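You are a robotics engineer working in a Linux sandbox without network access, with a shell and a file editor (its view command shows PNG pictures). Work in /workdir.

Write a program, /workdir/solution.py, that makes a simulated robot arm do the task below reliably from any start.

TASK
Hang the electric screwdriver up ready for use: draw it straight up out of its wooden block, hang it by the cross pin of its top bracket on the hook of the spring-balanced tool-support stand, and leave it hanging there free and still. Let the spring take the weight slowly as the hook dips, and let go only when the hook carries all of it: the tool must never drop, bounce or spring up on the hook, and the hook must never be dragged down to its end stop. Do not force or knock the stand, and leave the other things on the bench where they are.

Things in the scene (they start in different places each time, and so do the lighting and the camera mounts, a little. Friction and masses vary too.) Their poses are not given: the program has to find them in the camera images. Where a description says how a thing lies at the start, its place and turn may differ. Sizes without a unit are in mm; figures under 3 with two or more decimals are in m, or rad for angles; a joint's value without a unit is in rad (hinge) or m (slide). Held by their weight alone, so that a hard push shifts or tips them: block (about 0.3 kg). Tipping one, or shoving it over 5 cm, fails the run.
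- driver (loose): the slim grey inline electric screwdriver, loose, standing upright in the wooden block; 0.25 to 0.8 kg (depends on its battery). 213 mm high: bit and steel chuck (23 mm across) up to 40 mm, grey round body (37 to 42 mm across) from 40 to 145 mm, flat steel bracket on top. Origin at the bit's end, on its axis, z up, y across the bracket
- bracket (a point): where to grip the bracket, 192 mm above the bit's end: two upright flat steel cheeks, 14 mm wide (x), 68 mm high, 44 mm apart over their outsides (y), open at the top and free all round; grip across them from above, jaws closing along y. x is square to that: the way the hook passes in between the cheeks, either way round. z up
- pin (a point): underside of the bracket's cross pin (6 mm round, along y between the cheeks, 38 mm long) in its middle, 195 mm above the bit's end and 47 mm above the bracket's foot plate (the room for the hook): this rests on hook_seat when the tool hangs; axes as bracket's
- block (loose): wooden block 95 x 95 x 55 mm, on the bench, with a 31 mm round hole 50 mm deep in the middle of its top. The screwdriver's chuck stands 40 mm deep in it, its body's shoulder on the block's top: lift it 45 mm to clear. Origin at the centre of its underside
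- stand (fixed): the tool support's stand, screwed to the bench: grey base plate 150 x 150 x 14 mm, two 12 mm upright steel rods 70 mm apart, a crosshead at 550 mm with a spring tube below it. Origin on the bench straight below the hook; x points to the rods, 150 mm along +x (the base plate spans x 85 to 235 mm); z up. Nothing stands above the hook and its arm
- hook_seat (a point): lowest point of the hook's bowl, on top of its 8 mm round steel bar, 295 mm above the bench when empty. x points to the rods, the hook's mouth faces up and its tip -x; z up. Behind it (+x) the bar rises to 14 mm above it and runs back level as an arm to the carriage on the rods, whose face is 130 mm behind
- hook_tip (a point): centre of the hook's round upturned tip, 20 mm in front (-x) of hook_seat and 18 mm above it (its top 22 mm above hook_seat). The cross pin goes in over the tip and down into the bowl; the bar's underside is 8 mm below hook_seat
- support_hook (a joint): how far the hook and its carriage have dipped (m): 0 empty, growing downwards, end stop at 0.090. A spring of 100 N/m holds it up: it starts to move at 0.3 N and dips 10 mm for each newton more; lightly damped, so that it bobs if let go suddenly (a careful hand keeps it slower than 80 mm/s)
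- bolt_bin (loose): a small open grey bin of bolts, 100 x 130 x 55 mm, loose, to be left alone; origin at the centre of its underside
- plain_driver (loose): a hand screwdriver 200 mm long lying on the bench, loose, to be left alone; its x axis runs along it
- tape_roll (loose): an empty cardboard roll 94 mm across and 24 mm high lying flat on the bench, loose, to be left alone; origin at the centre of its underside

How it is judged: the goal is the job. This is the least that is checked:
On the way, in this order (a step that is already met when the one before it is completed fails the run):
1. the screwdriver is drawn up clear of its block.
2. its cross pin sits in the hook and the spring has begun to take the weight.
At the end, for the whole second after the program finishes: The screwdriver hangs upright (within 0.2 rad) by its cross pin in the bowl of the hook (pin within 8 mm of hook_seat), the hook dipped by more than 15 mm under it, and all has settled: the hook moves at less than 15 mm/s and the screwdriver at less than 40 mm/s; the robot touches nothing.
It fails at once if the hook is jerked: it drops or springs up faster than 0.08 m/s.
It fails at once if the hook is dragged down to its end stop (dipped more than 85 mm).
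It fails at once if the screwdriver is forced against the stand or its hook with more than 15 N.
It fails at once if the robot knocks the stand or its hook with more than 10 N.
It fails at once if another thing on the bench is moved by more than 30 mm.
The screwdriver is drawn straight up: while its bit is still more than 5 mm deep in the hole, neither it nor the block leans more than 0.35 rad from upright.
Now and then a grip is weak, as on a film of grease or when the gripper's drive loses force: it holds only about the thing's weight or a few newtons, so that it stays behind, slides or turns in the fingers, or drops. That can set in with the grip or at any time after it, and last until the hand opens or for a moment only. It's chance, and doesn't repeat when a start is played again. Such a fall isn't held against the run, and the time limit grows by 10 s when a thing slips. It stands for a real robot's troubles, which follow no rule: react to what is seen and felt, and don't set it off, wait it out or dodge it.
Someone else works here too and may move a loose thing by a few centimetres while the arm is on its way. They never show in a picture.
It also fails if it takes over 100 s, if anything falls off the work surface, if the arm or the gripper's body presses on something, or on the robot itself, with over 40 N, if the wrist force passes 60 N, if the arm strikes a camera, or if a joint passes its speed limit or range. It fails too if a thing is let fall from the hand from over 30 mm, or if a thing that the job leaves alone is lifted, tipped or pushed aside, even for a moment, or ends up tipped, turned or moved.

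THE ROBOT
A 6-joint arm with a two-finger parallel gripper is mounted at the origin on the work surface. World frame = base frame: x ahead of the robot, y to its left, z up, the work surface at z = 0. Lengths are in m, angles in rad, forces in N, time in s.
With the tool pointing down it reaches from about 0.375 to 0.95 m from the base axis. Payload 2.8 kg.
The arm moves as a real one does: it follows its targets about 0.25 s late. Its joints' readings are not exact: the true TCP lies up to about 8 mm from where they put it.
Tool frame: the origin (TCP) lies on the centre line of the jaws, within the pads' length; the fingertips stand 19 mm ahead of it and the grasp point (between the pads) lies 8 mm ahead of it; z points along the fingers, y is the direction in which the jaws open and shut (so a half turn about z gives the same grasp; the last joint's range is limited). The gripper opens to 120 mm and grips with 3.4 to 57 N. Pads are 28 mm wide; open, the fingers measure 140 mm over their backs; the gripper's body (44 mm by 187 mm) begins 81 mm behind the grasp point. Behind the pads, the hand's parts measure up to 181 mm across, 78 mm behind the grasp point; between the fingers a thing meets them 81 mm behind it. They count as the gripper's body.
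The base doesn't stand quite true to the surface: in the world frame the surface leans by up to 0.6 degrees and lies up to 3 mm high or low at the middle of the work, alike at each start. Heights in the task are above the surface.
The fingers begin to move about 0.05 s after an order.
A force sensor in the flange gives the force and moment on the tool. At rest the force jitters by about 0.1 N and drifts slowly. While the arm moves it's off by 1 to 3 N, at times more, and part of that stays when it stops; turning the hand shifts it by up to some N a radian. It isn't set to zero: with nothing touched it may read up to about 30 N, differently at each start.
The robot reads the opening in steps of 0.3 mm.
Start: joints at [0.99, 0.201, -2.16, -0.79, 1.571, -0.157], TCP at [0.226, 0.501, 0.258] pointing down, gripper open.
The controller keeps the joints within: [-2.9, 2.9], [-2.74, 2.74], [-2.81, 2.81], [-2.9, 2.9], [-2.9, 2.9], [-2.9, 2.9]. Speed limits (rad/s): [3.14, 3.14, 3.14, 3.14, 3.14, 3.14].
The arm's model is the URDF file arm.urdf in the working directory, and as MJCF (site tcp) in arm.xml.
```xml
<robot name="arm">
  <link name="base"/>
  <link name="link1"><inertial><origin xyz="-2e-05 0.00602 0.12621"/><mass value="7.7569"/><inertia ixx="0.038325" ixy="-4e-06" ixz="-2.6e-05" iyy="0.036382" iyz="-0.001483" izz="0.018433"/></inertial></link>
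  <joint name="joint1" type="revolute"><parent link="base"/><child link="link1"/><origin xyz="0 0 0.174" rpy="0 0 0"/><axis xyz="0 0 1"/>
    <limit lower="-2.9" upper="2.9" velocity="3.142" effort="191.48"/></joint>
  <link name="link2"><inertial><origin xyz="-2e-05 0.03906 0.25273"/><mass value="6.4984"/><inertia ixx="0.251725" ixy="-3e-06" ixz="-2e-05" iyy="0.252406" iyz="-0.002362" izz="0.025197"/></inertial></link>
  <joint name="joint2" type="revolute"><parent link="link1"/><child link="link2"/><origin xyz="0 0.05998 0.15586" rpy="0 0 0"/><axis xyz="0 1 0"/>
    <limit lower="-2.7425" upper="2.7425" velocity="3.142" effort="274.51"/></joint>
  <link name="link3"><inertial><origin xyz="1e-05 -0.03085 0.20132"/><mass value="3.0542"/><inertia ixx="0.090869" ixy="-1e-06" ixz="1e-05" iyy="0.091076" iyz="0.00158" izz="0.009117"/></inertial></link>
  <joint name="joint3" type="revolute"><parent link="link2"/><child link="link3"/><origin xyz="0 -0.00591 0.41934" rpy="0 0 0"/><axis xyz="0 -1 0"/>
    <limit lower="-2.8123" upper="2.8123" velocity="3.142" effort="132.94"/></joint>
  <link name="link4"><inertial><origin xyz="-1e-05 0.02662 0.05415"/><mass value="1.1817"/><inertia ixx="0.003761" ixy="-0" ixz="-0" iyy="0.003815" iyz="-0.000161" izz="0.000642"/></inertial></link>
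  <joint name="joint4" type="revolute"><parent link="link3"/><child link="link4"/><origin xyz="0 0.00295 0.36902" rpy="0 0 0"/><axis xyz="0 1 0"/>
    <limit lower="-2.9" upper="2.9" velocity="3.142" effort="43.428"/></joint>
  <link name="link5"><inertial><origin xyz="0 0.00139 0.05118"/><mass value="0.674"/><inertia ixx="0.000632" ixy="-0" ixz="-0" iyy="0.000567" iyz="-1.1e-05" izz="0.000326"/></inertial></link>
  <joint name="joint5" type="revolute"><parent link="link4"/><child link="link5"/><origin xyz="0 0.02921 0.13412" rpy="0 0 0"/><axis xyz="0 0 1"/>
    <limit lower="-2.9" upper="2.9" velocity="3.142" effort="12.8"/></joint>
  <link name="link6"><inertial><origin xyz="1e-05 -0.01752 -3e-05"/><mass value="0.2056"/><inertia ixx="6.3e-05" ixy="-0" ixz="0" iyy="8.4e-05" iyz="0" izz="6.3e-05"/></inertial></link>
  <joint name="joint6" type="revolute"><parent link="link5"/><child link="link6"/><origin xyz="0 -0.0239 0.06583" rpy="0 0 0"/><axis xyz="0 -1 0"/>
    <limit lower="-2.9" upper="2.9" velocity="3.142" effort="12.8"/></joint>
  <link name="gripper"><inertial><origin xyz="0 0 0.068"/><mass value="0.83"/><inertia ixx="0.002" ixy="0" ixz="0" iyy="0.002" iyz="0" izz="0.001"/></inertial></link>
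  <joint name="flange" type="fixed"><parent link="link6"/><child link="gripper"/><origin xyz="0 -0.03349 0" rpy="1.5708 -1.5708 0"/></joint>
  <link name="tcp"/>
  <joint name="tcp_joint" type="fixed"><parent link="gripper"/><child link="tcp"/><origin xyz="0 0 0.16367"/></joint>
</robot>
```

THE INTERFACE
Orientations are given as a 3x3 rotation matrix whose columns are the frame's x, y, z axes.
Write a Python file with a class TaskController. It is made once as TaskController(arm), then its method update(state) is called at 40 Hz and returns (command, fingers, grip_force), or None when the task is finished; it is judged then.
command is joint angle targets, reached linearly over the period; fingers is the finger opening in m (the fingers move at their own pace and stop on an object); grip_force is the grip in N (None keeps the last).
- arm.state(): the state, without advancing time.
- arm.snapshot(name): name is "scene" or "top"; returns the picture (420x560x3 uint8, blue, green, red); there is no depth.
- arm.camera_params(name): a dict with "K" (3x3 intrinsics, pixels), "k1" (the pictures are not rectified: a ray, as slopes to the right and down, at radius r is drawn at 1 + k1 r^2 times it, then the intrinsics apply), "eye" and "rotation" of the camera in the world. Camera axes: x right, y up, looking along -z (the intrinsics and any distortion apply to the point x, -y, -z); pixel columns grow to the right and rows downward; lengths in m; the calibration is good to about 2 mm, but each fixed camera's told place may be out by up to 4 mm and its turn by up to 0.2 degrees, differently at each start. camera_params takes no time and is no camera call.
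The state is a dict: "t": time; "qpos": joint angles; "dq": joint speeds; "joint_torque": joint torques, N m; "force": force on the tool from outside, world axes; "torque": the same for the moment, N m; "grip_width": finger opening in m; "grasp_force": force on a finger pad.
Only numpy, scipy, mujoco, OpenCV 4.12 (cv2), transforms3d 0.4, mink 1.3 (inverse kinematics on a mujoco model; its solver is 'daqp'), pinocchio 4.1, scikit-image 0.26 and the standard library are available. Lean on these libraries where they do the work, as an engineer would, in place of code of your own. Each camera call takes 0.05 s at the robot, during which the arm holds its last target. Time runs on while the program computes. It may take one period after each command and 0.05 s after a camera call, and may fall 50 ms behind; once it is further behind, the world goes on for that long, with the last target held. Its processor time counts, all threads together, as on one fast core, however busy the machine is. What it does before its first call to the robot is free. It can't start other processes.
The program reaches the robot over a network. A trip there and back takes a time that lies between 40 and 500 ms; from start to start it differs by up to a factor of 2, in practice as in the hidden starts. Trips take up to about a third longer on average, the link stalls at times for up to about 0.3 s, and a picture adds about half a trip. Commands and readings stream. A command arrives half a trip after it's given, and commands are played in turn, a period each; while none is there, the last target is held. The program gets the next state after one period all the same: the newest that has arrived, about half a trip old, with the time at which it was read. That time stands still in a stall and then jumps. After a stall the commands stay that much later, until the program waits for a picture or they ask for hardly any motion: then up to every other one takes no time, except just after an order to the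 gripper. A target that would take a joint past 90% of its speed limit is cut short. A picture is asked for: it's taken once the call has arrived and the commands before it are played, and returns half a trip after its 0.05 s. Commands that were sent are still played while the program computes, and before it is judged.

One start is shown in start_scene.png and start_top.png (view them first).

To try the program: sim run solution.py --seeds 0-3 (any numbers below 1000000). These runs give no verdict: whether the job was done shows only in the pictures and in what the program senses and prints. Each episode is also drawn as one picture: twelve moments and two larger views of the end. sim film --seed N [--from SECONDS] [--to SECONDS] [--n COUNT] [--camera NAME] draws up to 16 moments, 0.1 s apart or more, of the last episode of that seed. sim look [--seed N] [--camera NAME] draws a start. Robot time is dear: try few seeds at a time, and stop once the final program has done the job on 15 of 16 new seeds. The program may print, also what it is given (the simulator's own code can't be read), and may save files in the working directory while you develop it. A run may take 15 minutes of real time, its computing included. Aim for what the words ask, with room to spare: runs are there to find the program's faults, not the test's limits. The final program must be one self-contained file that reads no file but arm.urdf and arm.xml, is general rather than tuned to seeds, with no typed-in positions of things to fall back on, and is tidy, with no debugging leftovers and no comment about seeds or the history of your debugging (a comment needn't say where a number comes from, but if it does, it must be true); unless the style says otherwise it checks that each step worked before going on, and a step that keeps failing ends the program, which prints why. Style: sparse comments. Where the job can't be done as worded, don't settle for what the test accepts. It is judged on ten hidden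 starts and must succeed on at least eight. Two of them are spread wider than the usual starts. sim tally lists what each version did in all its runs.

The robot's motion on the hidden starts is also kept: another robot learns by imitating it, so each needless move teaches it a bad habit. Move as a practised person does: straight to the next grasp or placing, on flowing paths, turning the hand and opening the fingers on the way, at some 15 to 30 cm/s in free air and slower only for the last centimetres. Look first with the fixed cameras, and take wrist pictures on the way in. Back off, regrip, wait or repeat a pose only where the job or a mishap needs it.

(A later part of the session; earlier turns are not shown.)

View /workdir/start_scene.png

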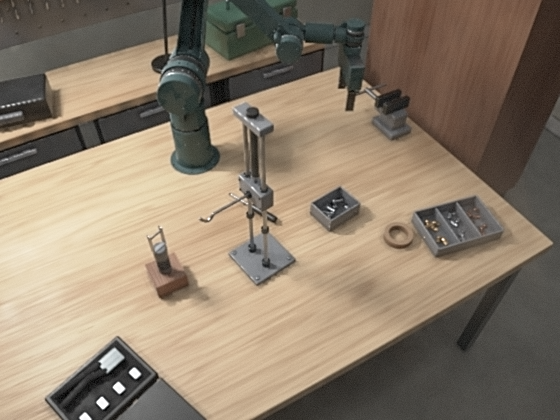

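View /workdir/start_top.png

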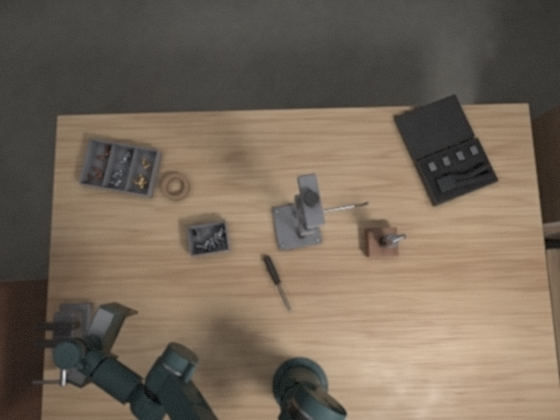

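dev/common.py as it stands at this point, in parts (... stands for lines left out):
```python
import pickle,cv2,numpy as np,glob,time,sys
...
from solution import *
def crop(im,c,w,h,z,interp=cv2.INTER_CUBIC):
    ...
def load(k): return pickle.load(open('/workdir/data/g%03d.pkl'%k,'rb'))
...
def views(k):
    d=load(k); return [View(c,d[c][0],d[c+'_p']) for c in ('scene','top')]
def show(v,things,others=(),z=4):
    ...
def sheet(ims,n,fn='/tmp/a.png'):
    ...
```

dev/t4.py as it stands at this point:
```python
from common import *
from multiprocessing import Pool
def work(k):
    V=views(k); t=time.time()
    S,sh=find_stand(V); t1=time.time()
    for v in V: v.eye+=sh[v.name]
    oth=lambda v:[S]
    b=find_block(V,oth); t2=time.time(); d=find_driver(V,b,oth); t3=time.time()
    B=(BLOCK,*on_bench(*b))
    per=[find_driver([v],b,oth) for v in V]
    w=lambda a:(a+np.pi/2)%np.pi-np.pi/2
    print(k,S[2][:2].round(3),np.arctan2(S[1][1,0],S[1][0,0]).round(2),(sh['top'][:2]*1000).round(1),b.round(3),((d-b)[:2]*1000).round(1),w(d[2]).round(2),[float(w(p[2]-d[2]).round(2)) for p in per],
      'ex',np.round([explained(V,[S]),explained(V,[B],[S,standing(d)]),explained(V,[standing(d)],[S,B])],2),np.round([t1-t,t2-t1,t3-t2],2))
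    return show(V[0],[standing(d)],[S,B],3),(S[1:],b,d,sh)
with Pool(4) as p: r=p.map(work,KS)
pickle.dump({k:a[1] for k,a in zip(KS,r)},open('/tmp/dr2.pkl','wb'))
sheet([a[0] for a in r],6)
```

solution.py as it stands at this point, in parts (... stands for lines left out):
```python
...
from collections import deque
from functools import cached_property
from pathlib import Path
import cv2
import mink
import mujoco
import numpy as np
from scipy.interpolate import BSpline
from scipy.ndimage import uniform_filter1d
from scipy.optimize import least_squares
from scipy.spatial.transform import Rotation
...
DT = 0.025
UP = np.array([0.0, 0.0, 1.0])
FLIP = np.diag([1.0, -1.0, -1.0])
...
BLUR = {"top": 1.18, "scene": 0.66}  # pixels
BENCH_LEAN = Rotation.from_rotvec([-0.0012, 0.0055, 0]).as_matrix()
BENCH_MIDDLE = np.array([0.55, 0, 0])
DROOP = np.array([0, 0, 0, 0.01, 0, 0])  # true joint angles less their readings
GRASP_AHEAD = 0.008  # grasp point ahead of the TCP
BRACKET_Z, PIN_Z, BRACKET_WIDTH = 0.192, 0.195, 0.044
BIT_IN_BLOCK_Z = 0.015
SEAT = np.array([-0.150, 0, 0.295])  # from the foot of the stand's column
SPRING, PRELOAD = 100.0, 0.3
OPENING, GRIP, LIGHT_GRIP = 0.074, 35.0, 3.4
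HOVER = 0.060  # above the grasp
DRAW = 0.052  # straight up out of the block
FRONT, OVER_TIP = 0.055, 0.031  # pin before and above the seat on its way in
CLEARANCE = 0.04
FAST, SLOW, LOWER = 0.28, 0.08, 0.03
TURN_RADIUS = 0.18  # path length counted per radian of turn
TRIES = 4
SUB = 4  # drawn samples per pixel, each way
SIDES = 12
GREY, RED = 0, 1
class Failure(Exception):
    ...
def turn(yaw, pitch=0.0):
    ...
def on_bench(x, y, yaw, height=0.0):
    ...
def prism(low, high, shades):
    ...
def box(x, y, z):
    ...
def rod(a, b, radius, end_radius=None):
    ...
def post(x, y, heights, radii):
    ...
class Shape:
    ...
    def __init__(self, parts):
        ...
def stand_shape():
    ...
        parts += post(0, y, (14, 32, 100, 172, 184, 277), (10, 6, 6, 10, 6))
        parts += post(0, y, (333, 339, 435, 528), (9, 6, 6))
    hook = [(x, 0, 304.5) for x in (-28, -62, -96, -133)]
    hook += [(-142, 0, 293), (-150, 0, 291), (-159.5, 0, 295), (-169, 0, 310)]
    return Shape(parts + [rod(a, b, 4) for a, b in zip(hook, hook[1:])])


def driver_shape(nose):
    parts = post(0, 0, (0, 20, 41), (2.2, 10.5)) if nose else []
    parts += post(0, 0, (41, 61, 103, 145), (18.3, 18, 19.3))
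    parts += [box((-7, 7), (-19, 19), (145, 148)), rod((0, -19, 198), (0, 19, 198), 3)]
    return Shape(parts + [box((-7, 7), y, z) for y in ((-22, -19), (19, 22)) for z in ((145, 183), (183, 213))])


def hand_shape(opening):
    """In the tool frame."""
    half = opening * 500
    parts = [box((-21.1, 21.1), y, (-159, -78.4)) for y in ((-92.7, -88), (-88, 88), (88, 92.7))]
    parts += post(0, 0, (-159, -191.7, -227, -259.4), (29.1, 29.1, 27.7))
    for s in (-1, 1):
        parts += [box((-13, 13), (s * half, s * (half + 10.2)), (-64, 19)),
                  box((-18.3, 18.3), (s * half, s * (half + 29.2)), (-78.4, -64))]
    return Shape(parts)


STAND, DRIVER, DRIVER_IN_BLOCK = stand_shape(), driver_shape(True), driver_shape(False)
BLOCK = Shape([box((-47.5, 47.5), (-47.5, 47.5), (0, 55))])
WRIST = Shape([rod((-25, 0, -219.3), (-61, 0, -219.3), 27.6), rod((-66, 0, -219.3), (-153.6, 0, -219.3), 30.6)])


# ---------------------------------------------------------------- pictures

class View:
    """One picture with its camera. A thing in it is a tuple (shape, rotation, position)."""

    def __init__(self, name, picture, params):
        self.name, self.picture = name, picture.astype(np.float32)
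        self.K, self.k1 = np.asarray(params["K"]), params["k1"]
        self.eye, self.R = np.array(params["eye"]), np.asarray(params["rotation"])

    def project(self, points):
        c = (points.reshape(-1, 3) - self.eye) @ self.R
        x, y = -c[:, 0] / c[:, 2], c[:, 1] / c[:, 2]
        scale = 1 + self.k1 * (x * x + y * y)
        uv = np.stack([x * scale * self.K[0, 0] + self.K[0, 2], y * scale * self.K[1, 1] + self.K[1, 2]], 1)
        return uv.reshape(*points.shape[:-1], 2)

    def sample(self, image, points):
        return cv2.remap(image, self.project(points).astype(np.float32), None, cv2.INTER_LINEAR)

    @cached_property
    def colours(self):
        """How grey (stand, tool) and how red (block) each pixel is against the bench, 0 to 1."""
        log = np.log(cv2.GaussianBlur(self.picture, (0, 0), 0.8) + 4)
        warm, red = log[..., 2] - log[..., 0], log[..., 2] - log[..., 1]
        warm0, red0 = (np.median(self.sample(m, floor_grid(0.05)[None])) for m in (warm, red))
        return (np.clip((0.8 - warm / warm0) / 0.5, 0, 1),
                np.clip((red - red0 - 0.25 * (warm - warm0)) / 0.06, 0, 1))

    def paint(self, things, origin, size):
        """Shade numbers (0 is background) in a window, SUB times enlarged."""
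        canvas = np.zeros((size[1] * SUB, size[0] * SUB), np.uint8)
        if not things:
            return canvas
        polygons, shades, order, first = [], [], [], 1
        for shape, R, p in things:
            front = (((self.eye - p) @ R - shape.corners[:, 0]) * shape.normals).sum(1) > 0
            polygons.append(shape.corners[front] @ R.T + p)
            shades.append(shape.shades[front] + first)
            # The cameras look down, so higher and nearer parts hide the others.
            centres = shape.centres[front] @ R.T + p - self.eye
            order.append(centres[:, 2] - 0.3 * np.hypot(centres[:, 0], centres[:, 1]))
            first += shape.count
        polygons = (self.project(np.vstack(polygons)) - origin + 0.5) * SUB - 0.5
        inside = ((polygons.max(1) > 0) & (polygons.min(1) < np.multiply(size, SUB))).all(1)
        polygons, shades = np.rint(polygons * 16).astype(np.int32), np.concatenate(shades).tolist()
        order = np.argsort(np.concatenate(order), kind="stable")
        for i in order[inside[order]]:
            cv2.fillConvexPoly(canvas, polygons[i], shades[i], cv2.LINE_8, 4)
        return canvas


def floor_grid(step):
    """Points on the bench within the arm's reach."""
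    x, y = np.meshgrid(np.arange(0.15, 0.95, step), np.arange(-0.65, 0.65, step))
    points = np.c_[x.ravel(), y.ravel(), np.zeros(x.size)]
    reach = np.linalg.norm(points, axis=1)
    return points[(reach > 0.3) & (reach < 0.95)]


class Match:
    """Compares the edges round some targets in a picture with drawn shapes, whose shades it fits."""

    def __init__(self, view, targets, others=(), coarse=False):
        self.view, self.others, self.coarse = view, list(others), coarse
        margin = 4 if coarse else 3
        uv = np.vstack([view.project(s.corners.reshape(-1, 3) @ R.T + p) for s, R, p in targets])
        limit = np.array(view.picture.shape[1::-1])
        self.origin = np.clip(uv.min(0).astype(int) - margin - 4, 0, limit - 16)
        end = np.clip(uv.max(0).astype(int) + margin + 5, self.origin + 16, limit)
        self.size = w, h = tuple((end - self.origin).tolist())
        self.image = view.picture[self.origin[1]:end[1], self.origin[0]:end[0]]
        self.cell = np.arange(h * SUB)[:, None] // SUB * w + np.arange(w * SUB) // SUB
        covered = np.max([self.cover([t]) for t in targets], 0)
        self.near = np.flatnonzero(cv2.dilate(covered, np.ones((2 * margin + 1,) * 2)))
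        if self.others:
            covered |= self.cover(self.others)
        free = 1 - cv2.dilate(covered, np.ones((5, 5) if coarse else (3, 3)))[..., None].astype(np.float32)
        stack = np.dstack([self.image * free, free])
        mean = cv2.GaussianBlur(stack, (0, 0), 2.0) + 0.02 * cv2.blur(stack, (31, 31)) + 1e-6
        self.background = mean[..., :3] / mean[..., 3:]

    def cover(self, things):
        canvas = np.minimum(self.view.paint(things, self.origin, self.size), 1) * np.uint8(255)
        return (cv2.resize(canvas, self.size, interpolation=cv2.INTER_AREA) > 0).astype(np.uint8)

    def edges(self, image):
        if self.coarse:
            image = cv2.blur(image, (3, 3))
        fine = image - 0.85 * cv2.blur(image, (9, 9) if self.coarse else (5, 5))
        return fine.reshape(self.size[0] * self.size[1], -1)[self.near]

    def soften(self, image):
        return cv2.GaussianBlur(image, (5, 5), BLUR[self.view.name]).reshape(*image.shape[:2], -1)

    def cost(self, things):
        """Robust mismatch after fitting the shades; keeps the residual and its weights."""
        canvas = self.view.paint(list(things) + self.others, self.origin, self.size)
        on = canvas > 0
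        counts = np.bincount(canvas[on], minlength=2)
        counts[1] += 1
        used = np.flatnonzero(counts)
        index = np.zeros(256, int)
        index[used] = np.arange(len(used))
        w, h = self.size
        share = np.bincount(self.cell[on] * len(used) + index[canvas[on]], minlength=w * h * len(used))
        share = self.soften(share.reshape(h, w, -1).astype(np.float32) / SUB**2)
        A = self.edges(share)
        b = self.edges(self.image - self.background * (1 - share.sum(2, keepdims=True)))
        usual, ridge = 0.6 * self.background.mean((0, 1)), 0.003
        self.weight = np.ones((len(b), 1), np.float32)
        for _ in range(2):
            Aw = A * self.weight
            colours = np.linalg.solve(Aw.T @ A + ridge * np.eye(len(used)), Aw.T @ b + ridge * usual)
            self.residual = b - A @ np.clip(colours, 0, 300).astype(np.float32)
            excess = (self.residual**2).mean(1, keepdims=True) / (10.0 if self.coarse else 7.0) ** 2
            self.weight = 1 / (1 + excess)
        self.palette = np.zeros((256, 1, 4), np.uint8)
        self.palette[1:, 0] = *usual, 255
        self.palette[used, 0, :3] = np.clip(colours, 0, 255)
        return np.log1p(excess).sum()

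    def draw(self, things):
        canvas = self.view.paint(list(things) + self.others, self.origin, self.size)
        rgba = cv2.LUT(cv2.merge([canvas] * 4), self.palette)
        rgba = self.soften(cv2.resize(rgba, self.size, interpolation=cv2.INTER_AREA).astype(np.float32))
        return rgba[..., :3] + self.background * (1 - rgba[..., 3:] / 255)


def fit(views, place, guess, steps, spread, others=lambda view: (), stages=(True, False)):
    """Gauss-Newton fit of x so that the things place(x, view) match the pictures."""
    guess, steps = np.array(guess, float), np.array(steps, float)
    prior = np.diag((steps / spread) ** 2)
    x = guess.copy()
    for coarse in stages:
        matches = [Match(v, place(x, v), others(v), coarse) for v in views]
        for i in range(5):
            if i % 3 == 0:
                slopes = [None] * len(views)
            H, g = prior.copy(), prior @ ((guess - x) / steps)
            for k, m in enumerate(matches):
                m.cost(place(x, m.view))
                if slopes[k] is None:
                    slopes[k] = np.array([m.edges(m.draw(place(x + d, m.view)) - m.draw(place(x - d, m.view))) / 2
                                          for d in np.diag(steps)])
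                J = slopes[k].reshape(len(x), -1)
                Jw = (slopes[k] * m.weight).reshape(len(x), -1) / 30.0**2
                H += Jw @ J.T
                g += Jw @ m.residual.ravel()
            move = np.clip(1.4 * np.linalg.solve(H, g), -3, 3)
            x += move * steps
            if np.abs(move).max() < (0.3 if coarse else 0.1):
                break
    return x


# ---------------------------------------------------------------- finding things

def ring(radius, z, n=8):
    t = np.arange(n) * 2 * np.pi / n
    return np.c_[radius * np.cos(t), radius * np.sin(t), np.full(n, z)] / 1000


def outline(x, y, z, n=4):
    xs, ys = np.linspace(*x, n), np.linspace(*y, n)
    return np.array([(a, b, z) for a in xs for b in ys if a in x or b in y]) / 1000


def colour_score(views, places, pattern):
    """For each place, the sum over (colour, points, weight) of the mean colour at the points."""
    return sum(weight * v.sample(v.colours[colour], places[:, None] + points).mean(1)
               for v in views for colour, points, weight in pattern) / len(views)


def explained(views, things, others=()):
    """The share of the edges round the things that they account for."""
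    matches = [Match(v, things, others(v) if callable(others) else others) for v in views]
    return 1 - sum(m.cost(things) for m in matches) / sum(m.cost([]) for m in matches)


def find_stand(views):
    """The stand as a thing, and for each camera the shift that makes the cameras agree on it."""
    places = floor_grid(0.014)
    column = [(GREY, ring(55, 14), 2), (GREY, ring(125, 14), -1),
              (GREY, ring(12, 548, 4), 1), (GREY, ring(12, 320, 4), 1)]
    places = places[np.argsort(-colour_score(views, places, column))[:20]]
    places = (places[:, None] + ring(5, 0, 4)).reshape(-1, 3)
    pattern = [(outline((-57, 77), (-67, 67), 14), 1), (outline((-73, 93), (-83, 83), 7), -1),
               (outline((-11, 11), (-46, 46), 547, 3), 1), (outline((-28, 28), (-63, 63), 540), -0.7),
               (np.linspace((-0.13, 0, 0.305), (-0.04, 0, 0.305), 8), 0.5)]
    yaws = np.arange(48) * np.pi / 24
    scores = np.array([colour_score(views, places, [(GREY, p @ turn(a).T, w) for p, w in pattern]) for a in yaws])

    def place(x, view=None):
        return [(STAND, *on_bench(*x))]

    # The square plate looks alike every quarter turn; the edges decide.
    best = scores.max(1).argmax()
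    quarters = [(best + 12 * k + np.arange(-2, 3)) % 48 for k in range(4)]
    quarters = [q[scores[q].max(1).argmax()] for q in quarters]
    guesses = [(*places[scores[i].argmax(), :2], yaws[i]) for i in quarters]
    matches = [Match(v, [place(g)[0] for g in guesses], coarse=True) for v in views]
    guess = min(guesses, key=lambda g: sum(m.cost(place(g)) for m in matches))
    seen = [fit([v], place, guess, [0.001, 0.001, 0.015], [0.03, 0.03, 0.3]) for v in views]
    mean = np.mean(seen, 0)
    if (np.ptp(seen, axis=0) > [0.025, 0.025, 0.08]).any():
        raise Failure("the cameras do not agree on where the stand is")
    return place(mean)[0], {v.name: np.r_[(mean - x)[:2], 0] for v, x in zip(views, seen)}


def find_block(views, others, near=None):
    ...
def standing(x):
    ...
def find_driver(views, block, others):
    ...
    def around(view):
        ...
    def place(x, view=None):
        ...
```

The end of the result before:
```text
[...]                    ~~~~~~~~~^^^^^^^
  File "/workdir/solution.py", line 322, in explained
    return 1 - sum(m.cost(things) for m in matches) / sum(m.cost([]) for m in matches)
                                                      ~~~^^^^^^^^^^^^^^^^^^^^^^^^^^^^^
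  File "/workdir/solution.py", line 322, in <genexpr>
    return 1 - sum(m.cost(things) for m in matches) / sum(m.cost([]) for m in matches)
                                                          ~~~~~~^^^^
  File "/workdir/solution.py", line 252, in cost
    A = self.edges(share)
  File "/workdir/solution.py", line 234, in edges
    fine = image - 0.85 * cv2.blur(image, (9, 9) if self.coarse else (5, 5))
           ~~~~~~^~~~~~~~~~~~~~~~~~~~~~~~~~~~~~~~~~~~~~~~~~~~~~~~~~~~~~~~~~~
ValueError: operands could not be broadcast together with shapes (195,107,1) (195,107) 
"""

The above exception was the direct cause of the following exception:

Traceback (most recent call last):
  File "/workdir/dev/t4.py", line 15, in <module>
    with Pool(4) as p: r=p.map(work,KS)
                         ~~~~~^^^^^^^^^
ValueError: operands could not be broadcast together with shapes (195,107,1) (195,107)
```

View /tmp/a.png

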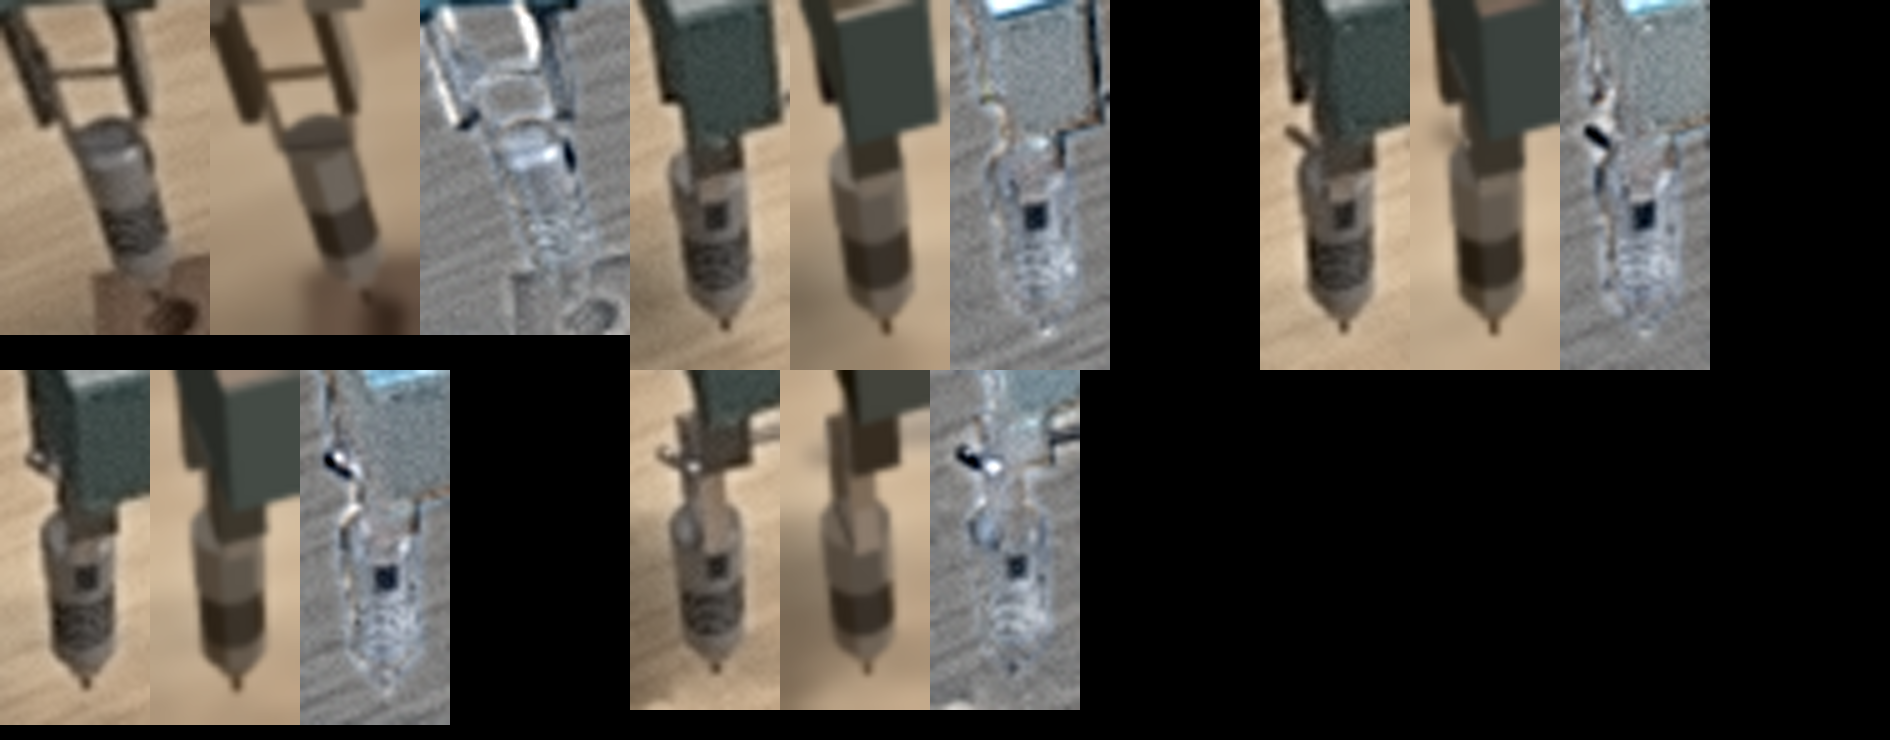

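```bash
cd /workdir; python3 - <<'E'
s=open('solution.py').read()
s=s.replace("image = cv2.blur(image, (3, 3))","image = cv2.blur(image, (3, 3)).reshape(image.shape)").replace("(9, 9) if self.coarse else (5, 5))\n","(9, 9) if self.coarse else (5, 5)).reshape(image.shape)\n")
open('solution.py','w').write(s)
E
cd dev; export OPENBLAS_NUM_THREADS=1; python3 t4.py | sort -n
```

View /tmp/a.png

```text
0 [0.606 0.083] 1.41 [-0.1  0.2] [ 0.353 -0.312  1.295] [ 0.2 -0.2] -0.34 [0.04, -0.16] ex [0.53 0.65 0.55] [0.4  0.03 0.1 ]
1 [0.526 0.098] -1.72 [-5.9  1.7] [ 0.494 -0.251  0.052] [-5.   0.5] 0.33 [0.17, -0.0] ex [0.5  0.24 0.5 ] [0.32 0.03 0.1 ]
2 [0.669 0.089] 1.68 [-3.   2.1] [ 0.349 -0.405  1.271] [-2.4 -4.6] 0.02 [-0.01, -0.29] ex [0.55 0.4  0.51] [0.37 0.03 0.12]
3 [0.449 0.174] 1.99 [ 1.4 -2.7] [ 0.373 -0.251 -0.071] [0.7 0.2] -0.37 [0.0, -0.1] ex [0.52 0.59 0.56] [0.25 0.03 0.09]
4 [0.637 0.054] 0.92 [-0.6 -0.4] [0.512 0.183 1.207] [ 0.1 -0.2] -0.52 [-0.01, 0.18] ex [0.48 0.47 0.52] [0.33 0.06 0.08]
5 [0.485 0.06 ] 1.43 [-0.2  2.2] [ 0.471 -0.334  0.288] [-2.9  0.9] 0.68 [-0.01, -0.01] ex [0.51 0.44 0.54] [0.26 0.04 0.13]
6 [0.536 0.036] 1.72 [0.6 0.3] [0.44  0.282 1.345] [-1.9  0.3] -1.02 [-0.01, 0.77] ex [0.52 0.15 0.35] [0.31 0.03 0.09]
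7 [0.663 0.182] 1.54 [-1.5  2.2] [ 0.47  -0.396  1.306] [ 0.5 -0.1] 0.19 [0.0, -1.08] ex [0.51 0.2  0.33] [0.35 0.03 0.11]
8 [0.571 0.124] 1.58 [0.2 2.9] [ 0.411 -0.251  0.253] [-0.9  0.9] -0.02 [-0.02, -0.16] ex [0.47 0.51 0.59] [0.25 0.05 0.09]
9 [0.5   0.057] 1.32 [ 3.  -0.3] [ 0.515  0.285 -0.11 ] [0.7 0.3] -0.39 [-0.07, 0.13] ex [0.54 0.52 0.55] [0.25 0.05 0.1 ]
10 [0.61  0.046] 1.84 [-4.4  1.4] [0.591 0.228 0.719] [ 0.4 -0.1] -0.27 [-0.01, -1.04] ex [0.53 0.06 0.31] [0.3  0.03 0.09]
11 [ 0.517 -0.027] 1.44 [ 0.1 -1.1] [0.514 0.252 1.279] [0.6 0.7] -0.22 [-0.01, 0.12] ex [0.52 0.59 0.56] [0.28 0.03 0.08]
12 [0.665 0.065] 0.95 [ 2.7 -1.9] [ 0.411 -0.229  1.277] [ 1.2 -0.4] -0.29 [0.04, -0.02] ex [0.46 0.43 0.45] [0.32 0.04 0.1 ]
13 [0.636 0.02 ] 1.42 [-1.5 -0.1] [ 0.489 -0.237  1.268] [ 0.5 -0.3] -0.29 [0.0, -0.03] ex [0.53 0.33 0.59] [0.28 0.03 0.09]
14 [0.628 0.176] 2.02 [-0.2 -0.1] [0.383 0.204 0.071] [-2.9  2.5] -0.1 [0.02, 0.03] ex [0.55 0.46 0.53] [0.25 0.03 0.09]
15 [0.678 0.018] 0.95 [ 0.2 -0.4] [0.403 0.356 1.376] [-2.4  2.1] -0.23 [-0.0, 0.5] ex [0.48 0.38 0.54] [0.29 0.04 0.1 ]
16 [0.64 0.11] 1.74 [2.1 2.1] [ 0.469 -0.286  0.253] [-1.7  2.2] 0.33 [0.01, -0.18] ex [0.48 0.29 0.54] [0.29 0.05 0.1 ]
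17 [0.683 0.081] 1.57 [2.1 0.7] [0.519 0.326 0.028] [-0.9  3. ] 0.23 [0.0, 0.02] ex [0.49 0.48 0.64] [0.31 0.06 0.12]
18 [ 0.631 -0.031] 1.47 [ 3.1 -2.2] [0.534 0.251 1.32 ] [0.5 0.1] -0.51 [-1.04, 0.21] ex [0.54 0.22 0.34] [0.31 0.03 0.08]
19 [0.501 0.057] 1.45 [-3.7 -0.2] [0.411 0.366 0.016] [-1.9 -0.5] -0.07 [-0.03, 0.09] ex [0.53 0.39 0.61] [0.26 0.03 0.08]
20 [ 0.601 -0.027] 1.73 [0.9 0. ] [0.551 0.172 0.406] [-0.6  0.8] 0.58 [-0.03, 0.06] ex [0.47 0.44 0.55] [0.3  0.05 0.1 ]
21 [0.651 0.065] 1.05 [-2.9 -0.5] [0.45  0.278 1.275] [-1.2  0.7] -0.57 [-0.01, 0.03] ex [0.55 0.33 0.55] [0.33 0.03 0.1 ]
22 [ 0.537 -0.055] 1.55 [-1.3  2.4] [0.523 0.363 0.291] [-0.2  2.4] 0.2 [-0.0, 0.02] ex [0.56 0.45 0.61] [0.35 0.05 0.1 ]
23 [0.631 0.031] 0.98 [-0.7  2.7] [ 0.492 -0.268  1.34 ] [-2.4 -0.1] -0.2 [-0.0, -0.04] ex [0.49 0.48 0.45] [0.34 0.03 0.09]
24 [0.518 0.159] 1.54 [ 1.9 -3.3] [ 0.453 -0.202  1.271] [ 0.7 -0.5] -0.58 [0.0, -0.22] ex [0.52 0.51 0.59] [0.3  0.04 0.09]
25 [ 0.632 -0.163] 0.91 [3.4 0.5] [ 0.324 -0.4    0.253] [-1.8 -0.4] 0.32 [-0.09, 0.06] ex [0.36 0.38 0.44] [0.31 0.06 0.1 ]
26 [ 0.545 -0.06 ] 1.48 [1. 2.] [0.503 0.256 1.288] [0.7 0.5] -0.29 [-0.01, 0.31] ex [0.41 0.42 0.59] [0.31 0.03 0.08]
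27 [ 0.713 -0.017] 1.01 [-0.1  1.7] [ 0.405 -0.199  1.321] [-0.1  0.2] -0.05 [-0.01, 0.03] ex [0.46 0.44 0.43] [0.33 0.03 0.09]
28 [0.603 0.047] 1.17 [1.  0.2] [ 0.548 -0.193  0.355] [0.2 1.1] 0.05 [-0.04, 0.15] ex [0.49 0.4  0.43] [0.27 0.05 0.09]
29 [0.588 0.133] 1.15 [ 2.7 -1. ] [ 0.362 -0.405 -0.018] [-1.1 -0.6] 0.2 [-0.0, 0.04] ex [0.56 0.34 0.5 ] [0.28 0.03 0.1 ]
```

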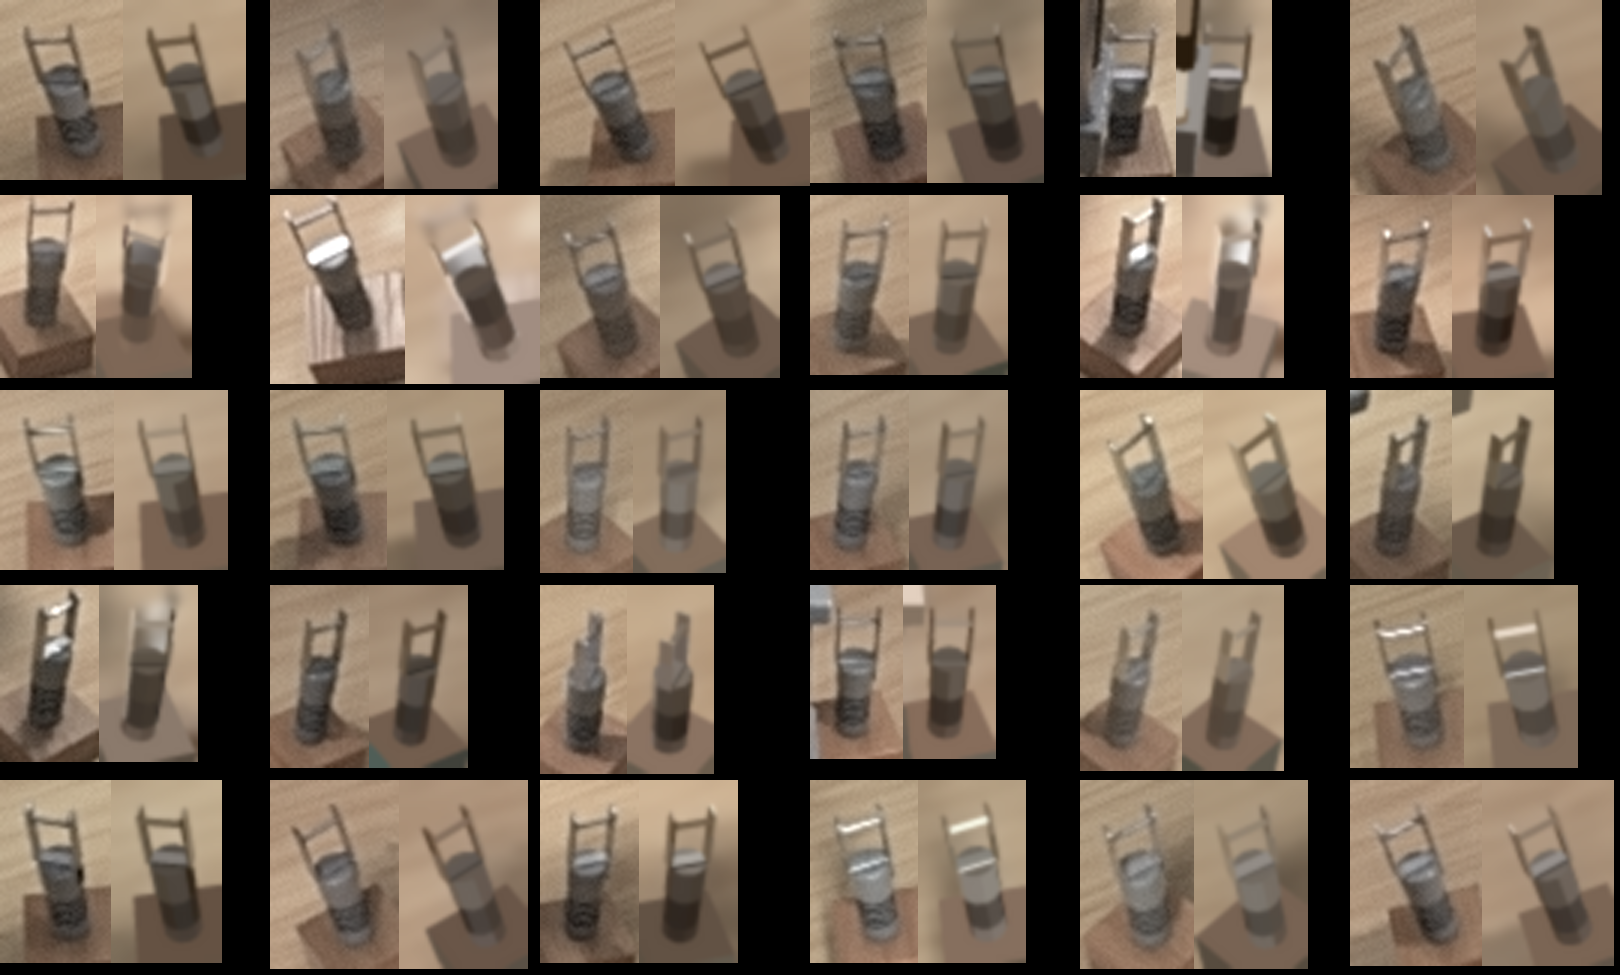

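```bash
cd /workdir; python3 - <<'E'
s=open('solution.py').read()
a=s.index('class Match:'); b=s.index('# ---------------------------------------------------------------- finding things')
s=s[:a]+'''class Match:
    """Compares the edges round some targets in a picture with drawn shapes, whose shades it fits."""

    def __init__(self, view, targets, others=()):
        self.view, self.others = view, list(others)
        uv = np.vstack([view.project(s.corners.reshape(-1, 3) @ R.T + p) for s, R, p in targets])
        limit = np.array(view.picture.shape[1::-1])
        self.origin = np.clip(uv.min(0).astype(int) - 7, 0, limit - 16)
        end = np.clip(uv.max(0).astype(int) + 8, self.origin + 16, limit)
        self.size = w, h = tuple((end - self.origin).tolist())
        self.image = view.picture[self.origin[1]:end[1], self.origin[0]:end[0]]
        self.cell = np.arange(h * SUB)[:, None] // SUB * w + np.arange(w * SUB) // SUB
        covered = np.max([self.cover([t]) for t in targets], 0)
        self.near = np.flatnonzero(cv2.dilate(covered, np.ones((7, 7))))
        covered |= self.cover(self.others)
        free = 1 - cv2.dilate(covered, np.ones((3, 3)))[..., None].astype(np.float32)
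        stack = np.dstack([self.image * free, free])
        mean = cv2.GaussianBlur(stack, (0, 0), 2.0) + 0.02 * cv2.blur(stack, (31, 31)) + 1e-6
        self.background = mean[..., :3] / mean[..., 3:]

    def cover(self, things):
        canvas = np.minimum(self.view.paint(things, self.origin, self.size), 1) * np.uint8(255)
        return (cv2.resize(canvas, self.size, interpolation=cv2.INTER_AREA) > 0).astype(np.uint8)

    def edges(self, image, strength=0.85):
        fine = image - strength * cv2.blur(image, (5, 5)).reshape(image.shape)
        return fine.reshape(self.size[0] * self.size[1], -1)[self.near]

    def soften(self, image):
        return cv2.GaussianBlur(image, (5, 5), BLUR[self.view.name]).reshape(*image.shape[:2], -1)

    def shares(self, things):
        """The visible shade numbers, and how much of each pixel each one fills."""
        canvas = self.view.paint(things, self.origin, self.size)
        on = canvas > 0
        counts = np.bincount(canvas[on], minlength=2)
        counts[1] += 1
        used, index = np.flatnonzero(counts), np.cumsum(counts > 0) - 1
        w, h = self.size
        share = np.bincount(self.cell[on] * len(used) + index[canvas[on]], minlength=w * h * len(used))
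        return used, self.soften(share.reshape(h, w, -1).astype(np.float32) / SUB**2)

    def scan(self, things, offsets):
        """How much of the picture's edges the things account for when moved by each offset."""
        A = self.edges(self.shares(things)[1], 1.0)
        keep = np.abs(A).max(1) > 0.03
        A, (row, column) = A[keep], np.divmod(self.near[keep], self.size[0])
        basis = np.linalg.solve(np.linalg.cholesky(A.T @ A + 0.2 * np.eye(A.shape[1])), A.T).astype(np.float32)
        shape, R, p = things[0]
        centre = p + R @ shape.centres.mean(0)
        shifts = np.rint(self.view.project(centre + offsets) - self.view.project(centre)).astype(int)
        width = self.view.picture.shape[1]
        shifts, inverse = np.unique(shifts @ [1, width], return_inverse=True)
        pixels = (row + self.origin[1]) * width + column + self.origin[0]
        patches = self.view.edges.take(pixels[:, None] + shifts, axis=0, mode="clip")
        energy = (basis @ patches.reshape(len(pixels), 3 * len(shifts))) ** 2
        return energy.sum(0).reshape(-1, 3).sum(1)[inverse]

    def cost(self, things):
        """Robust mismatch after fitting the shades; keeps the residual and its weights."""
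        used, share = self.shares(list(things) + self.others)
        A = self.edges(share)
        b = self.edges(self.image - self.background * (1 - share.sum(2, keepdims=True)))
        usual, ridge = 0.6 * self.background.mean((0, 1)), 0.003
        self.weight = np.ones((len(b), 1), np.float32)
        for _ in range(2):
            Aw = A * self.weight
            colours = np.linalg.solve(Aw.T @ A + ridge * np.eye(len(used)), Aw.T @ b + ridge * usual)
            self.residual = b - A @ np.clip(colours, 0, 300).astype(np.float32)
            excess = (self.residual**2).mean(1, keepdims=True) / 8.0**2
            self.weight = 1 / (1 + excess)
        self.palette = np.zeros((256, 1, 4), np.uint8)
        self.palette[1:, 0] = *usual, 255
        self.palette[used, 0, :3] = np.clip(colours, 0, 255)
        return np.log1p(excess).sum()

    def draw(self, things):
        canvas = self.view.paint(list(things) + self.others, self.origin, self.size)
        rgba = cv2.LUT(cv2.merge([canvas] * 4), self.palette)
        rgba = self.soften(cv2.resize(rgba, self.size, interpolation=cv2.INTER_AREA).astype(np.float32))
        return rgba[..., :3] + self.background * (1 - rgba[..., 3:] / 255)


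def nothing(view):
    return []


def scan(views, place, guesses, offsets):
    """The index of the guess and the offset for which the things place(guess, view) fit best."""
    score = 0
    for v in views:
        match = Match(v, [t for g in guesses[::2] for t in place(g, v)])
        score = score + np.array([match.scan(place(g, v), offsets) for g in guesses])
    i, j = np.unravel_index(score.argmax(), score.shape)
    return guesses[i], offsets[j]


def fit(views, place, guess, steps, others=nothing):
    """Gauss-Newton fit of x so that the things place(x, view) match the pictures.

    steps are the changes of x that move the things by about a third of a pixel.
    """
    x = np.array(guess, float)
    prior = np.eye(len(x)) / 10.0**2
    for i in range(9):
        if i % 3 == 0:
            matches, slopes = [Match(v, place(x, v), others(v)) for v in views], {}
        H, g = prior.copy(), prior @ ((guess - x) / steps)
        for m in matches:
            m.cost(place(x, m.view))
            if m not in slopes:
                slopes[m] = np.array([m.edges(m.draw(place(x + d, m.view)) - m.draw(place(x - d, m.view))) / 2
                                      for d in np.diag(steps)])
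            weighted = (slopes[m] * m.weight).reshape(len(x), -1) / 30.0**2
            H += weighted @ slopes[m].reshape(len(x), -1).T
            g += weighted @ m.residual.ravel()
        move = np.clip(1.4 * np.linalg.solve(H, g), -3, 3)
        x += move * steps
        if np.abs(move).max() < 0.08:
            break
    return x


def explained(views, things, others=nothing):
    """The share of the edges round the things that they account for."""
    matches = [Match(v, things, others(v)) for v in views]
    return 1 - sum(m.cost(things) for m in matches) / sum(m.cost([]) for m in matches)


'''+s[b:]
s=s.replace('''    def paint(self''','''    @cached_property
    def edges(self):
        return np.tanh((self.picture - cv2.blur(self.picture, (5, 5))) / 15).reshape(-1, 3)

    def paint(self''')
a=s.index('def explained(views, things, others=()):'); b=s.index('def find_stand')
s=s[:a]+'''def lattice(x, y, z=0.0, step=0.0015):
    """Offsets of up to x, y and z either way."""
    axes = [np.arange(-round(r / step), round(r / step) + 1) * step for r in (x, y, z)]
    return np.stack(np.meshgrid(*axes), -1).reshape(-1, 3)


'''+s[b:]
a=s.index('    # The square plate looks')
s=s[:a]+'''    def locate(view, guesses):
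        (x, y, yaw), offset = scan([view], place, guesses, lattice(0.018, 0.018))
        return fit([view], place, (x + offset[0], y + offset[1], yaw), (0.001, 0.001, 0.015))

    # The square plate looks alike every quarter turn; the edges decide.
    i, j = np.unravel_index(scores.argmax(), scores.shape)
    top, scene = views
    from_top = locate(top, [(*places[j, :2], yaws[i] + k * np.pi / 2 + a) for k in range(4) for a in (-0.06, 0, 0.06)])
    seen = np.array([from_top, locate(scene, [from_top])])
    if np.ptp(seen[:, 2]) > 0.08 or explained(views, place(seen[0]))  < -9:
        raise Failure("the cameras do not agree on the stand")
    mean = seen.mean(0)
    return place(mean)[0], {v.name: np.r_[(mean - x)[:2], 0] for v, x in zip(views, seen)}


def standing(x):
    return (DRIVER_IN_BLOCK, *on_bench(*x, BIT_IN_BLOCK_Z))


def find_block(views, others, near=None):
    """(x, y, yaw) of the block with the driver in it."""
    places = floor_grid(0.008)
    if near is not None:
        places = places[np.linalg.norm(places[:, :2] - near, axis=1) < 0.1]
    pattern = [(RED, ring(38, 55), 2), (RED, ring(85, 55), -1), (GREY, np.linspace(0.07 * UP, 0.15 * UP, 4), 0.7)]
    centre = places[colour_score(views, places, pattern).argmax()]

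    def place(x, view):
        return [(BLOCK, *on_bench(*x)), (BODY, *on_bench(*x[:2], 0, BIT_IN_BLOCK_Z))]

    guess, offset = scan(views, place, [(*centre[:2], k * np.pi / 20) for k in range(10)], lattice(0.018, 0.018))
    return fit(views, place, np.add(guess, offset), (0.001, 0.001, 0.03), others)


def find_driver(views, block, others):
    """(x, y, yaw) of the driver standing in the block."""
    def place(x, view):
        return [standing(x)]

    guess, offset = scan(views, place, [(*block[:2], k * np.pi / 16) for k in range(16)], lattice(0.006, 0.006))
    return fit(views, place, np.add(guess, offset), (0.001, 0.001, 0.06),
               lambda view: [(BLOCK, *on_bench(*block)), *others(view)])
'''
a=s.index('def driver_shape'); b=s.index('def hand_shape')
s=s[:a]+s[b:]
s=s.replace('''STAND, DRIVER, DRIVER_IN_BLOCK = stand_shape(), driver_shape(True), driver_shape(False)
''','''NOSE_PARTS = post(0, 0, (0, 20, 41), (2.2, 10.5))
BODY_PARTS = post(0, 0, (41, 61, 103, 145), (18.3, 18, 19.3))
BRACKET_PARTS = [box((-7, 7), (-19, 19), (145, 148)), rod((0, -19, 198), (0, 19, 198), 3)] + [
    box((-7, 7), y, z) for y in ((-22, -19), (19, 22)) for z in ((145, 183), (183, 213))]
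BODY = Shape(BODY_PARTS)
DRIVER_IN_BLOCK = Shape(BODY_PARTS + BRACKET_PARTS)
DRIVER = Shape(NOSE_PARTS + BODY_PARTS + BRACKET_PARTS)
STAND = stand_shape()
''')
open('solution.py','w').write(s)
E
cd dev; sed -i "s/for c in ('scene','top')\]/for c in ('top','scene')]/" common.py; sed -i 's/show(V\[0\]/show(V[1]/; s/explained(V,\[B\],\[S,standing(d)\]),explained(V,\[standing(d)\],\[S,B\])/explained(V,[B],lambda v:[S,standing(d)]),explained(V,[standing(d)],lambda v:[S,B])/' t4.py; export OPENBLAS_NUM_THREADS=1; python3 t4.py | sort -n
```

View /tmp/a.png

```text
0 [0.606 0.083] 1.41 [-0.2  0.3] [ 0.352 -0.313  1.294] [ 0.6 -0.4] -0.38 [-0.18, 0.02] ex [0.54 0.67 0.56] [0.37 0.07 0.08]
1 [0.527 0.098] 1.42 [-6.3  2. ] [ 0.487 -0.25   0.175] [ 1.  -0.2] 0.44 [0.03, -0.05] ex [0.54 0.5  0.54] [0.34 0.08 0.08]
2 [0.669 0.089] 1.68 [-3.1  2.2] [ 0.346 -0.409  1.207] [ 1.1 -0.8] 0.04 [-0.01, -0.0] ex [0.56 0.58 0.53] [0.32 0.1  0.07]
3 [0.449 0.174] 2.0 [ 1.4 -2.6] [ 0.372 -0.251 -0.073] [ 0.9 -1.2] -0.38 [-0.02, -0.0] ex [0.54 0.61 0.55] [0.28 0.1  0.05]
4 [0.637 0.054] 0.93 [-0.7 -0.5] [0.511 0.183 1.201] [ 0.5 -1. ] -0.53 [-0.02, 0.01] ex [0.5  0.49 0.53] [0.31 0.1  0.07]
5 [0.485 0.06 ] 1.43 [-0.3  2.5] [ 0.468 -0.334  0.257] [-0.5  0.8] 0.65 [-0.0, -0.02] ex [0.52 0.5  0.57] [0.29 0.09 0.07]
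6 [0.536 0.036] 1.73 [1.3 0.2] [0.403 0.305 1.427] [ 0.1 -0.2] -0.58 [0.1, -0.02] ex [0.53 0.63 0.67] [0.33 0.09 0.07]
7 [0.663 0.182] 1.54 [-1.6  2.2] [ 0.432 -0.394  1.319] [-0.5 -0.6] 0.07 [-0.11, -0.0] ex [0.53 0.35 0.48] [0.36 0.13 0.08]
8 [0.571 0.124] 1.58 [0.  2.9] [ 0.41  -0.25   0.276] [ 0.5 -0.2] -0.04 [0.12, -0.01] ex [0.48 0.52 0.61] [0.26 0.08 0.09]
9 [0.5   0.057] 1.32 [ 2.9 -0.3] [0.515 0.286 1.462] [ 0.3 -0.1] -0.36 [0.13, -0.05] ex [0.56 0.54 0.57] [0.25 0.1  0.06]
10 [0.61  0.046] 1.84 [-4.4  1.3] [0.573 0.248 0.349] [ 0.3 -0.1] 0.17 [-0.06, -0.0] ex [0.54 0.4  0.59] [0.29 0.09 0.08]
11 [ 0.517 -0.027] 1.44 [-0.  -1.1] [0.514 0.253 1.273] [ 0.4 -0.1] -0.21 [0.09, -0.0] ex [0.53 0.61 0.58] [0.28 0.09 0.06]
12 [0.665 0.065] 0.95 [ 2.8 -1.9] [ 0.41  -0.229  1.268] [ 1.8 -1. ] -0.34 [-0.04, -0.02] ex [0.48 0.45 0.46] [0.27 0.08 0.06]
13 [0.636 0.02 ] 1.42 [-1.4  0.3] [ 0.489 -0.237  1.164] [ 0.2 -1. ] -0.32 [-0.1, 0.0] ex [0.55 0.54 0.6 ] [0.3  0.11 0.06]
14 [0.628 0.176] 2.02 [-0.1 -0.3] [0.38  0.206 0.159] [-0.4  0.5] -0.1 [-0.07, 0.02] ex [0.57 0.56 0.56] [0.29 0.08 0.07]
15 [0.677 0.018] 0.96 [ 0.3 -0.5] [0.401 0.358 1.444] [-0.3  0.1] -0.23 [-0.04, -0.0] ex [0.5  0.45 0.57] [0.32 0.07 0.07]
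16 [0.639 0.108] 1.73 [2.2 3.5] [ 0.467 -0.285  0.283] [-0.3 -0.3] 0.36 [-0.01, 0.0] ex [0.49 0.38 0.58] [0.28 0.12 0.07]
17 [0.683 0.081] 1.57 [2.1 0.8] [0.519 0.329 0.051] [-0.4 -0.2] 0.22 [0.04, 0.0] ex [0.51 0.56 0.66] [0.34 0.09 0.07]
18 [ 0.63 -0.03] 1.48 [ 3.6 -2.9] [0.521 0.266 0.079] [-0.  -0.2] 0.2 [0.21, -0.01] ex [0.56 0.44 0.53] [0.33 0.09 0.08]
19 [0.501 0.058] 1.45 [-3.9 -0.9] [0.409 0.366 0.044] [0.  0.1] -0.11 [0.09, -0.04] ex [0.54 0.47 0.63] [0.25 0.09 0.07]
20 [ 0.601 -0.027] 1.73 [ 1.  -0.1] [0.551 0.173 0.396] [-0.3  0. ] 0.62 [0.01, 0.0] ex [0.49 0.47 0.57] [0.33 0.09 0.07]
21 [0.651 0.065] 1.05 [-3.1 -0.6] [0.449 0.279 1.264] [-2.2  0.4] -0.64 [0.1, -0.02] ex [0.57 0.36 0.54] [0.29 0.09 0.08]
22 [ 0.537 -0.055] 1.55 [-1.2  2.8] [0.522 0.365 0.281] [0.8 0.3] 0.19 [0.02, -0.01] ex [0.57 0.52 0.62] [0.3  0.08 0.09]
23 [0.631 0.03 ] 0.97 [-0.6  3.1] [ 0.492 -0.269  1.342] [-1.8  0.3] -0.18 [-0.02, -0.0] ex [0.52 0.49 0.47] [0.31 0.11 0.07]
24 [0.518 0.159] 1.54 [ 1.9 -3.3] [ 0.452 -0.202  1.237] [ 0.5 -0.5] -0.64 [-0.15, -0.0] ex [0.54 0.57 0.62] [0.3  0.1  0.06]
25 [ 0.63  -0.165] 0.92 [ 2.1 -2.3] [ 0.322 -0.399  0.235] [0.6 0.3] 0.29 [0.08, -0.06] ex [0.54 0.5  0.52] [0.23 0.12 0.07]
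26 [ 0.543 -0.06 ] 1.49 [1.5 1.9] [0.503 0.257 1.275] [ 0.2 -0.1] -0.28 [0.08, -0.01] ex [0.43 0.43 0.61] [0.29 0.07 0.06]
27 [ 0.713 -0.017] 1.01 [-0.1  1.8] [ 0.405 -0.199  1.329] [-0.5 -0.4] -0.03 [0.02, -0.02] ex [0.48 0.44 0.44] [0.36 0.09 0.06]
28 [0.602 0.047] 1.15 [1.4 0.1] [ 0.547 -0.192  0.361] [0.4 0.3] 0.13 [0.05, -0.02] ex [0.51 0.42 0.44] [0.29 0.08 0.06]
29 [0.588 0.132] 1.13 [ 2.8 -1.1] [ 0.359 -0.406  1.467] [1.7 0.3] 0.17 [0.08, -0.01] ex [0.59 0.5  0.52] [0.27 0.1  0.1 ]
```

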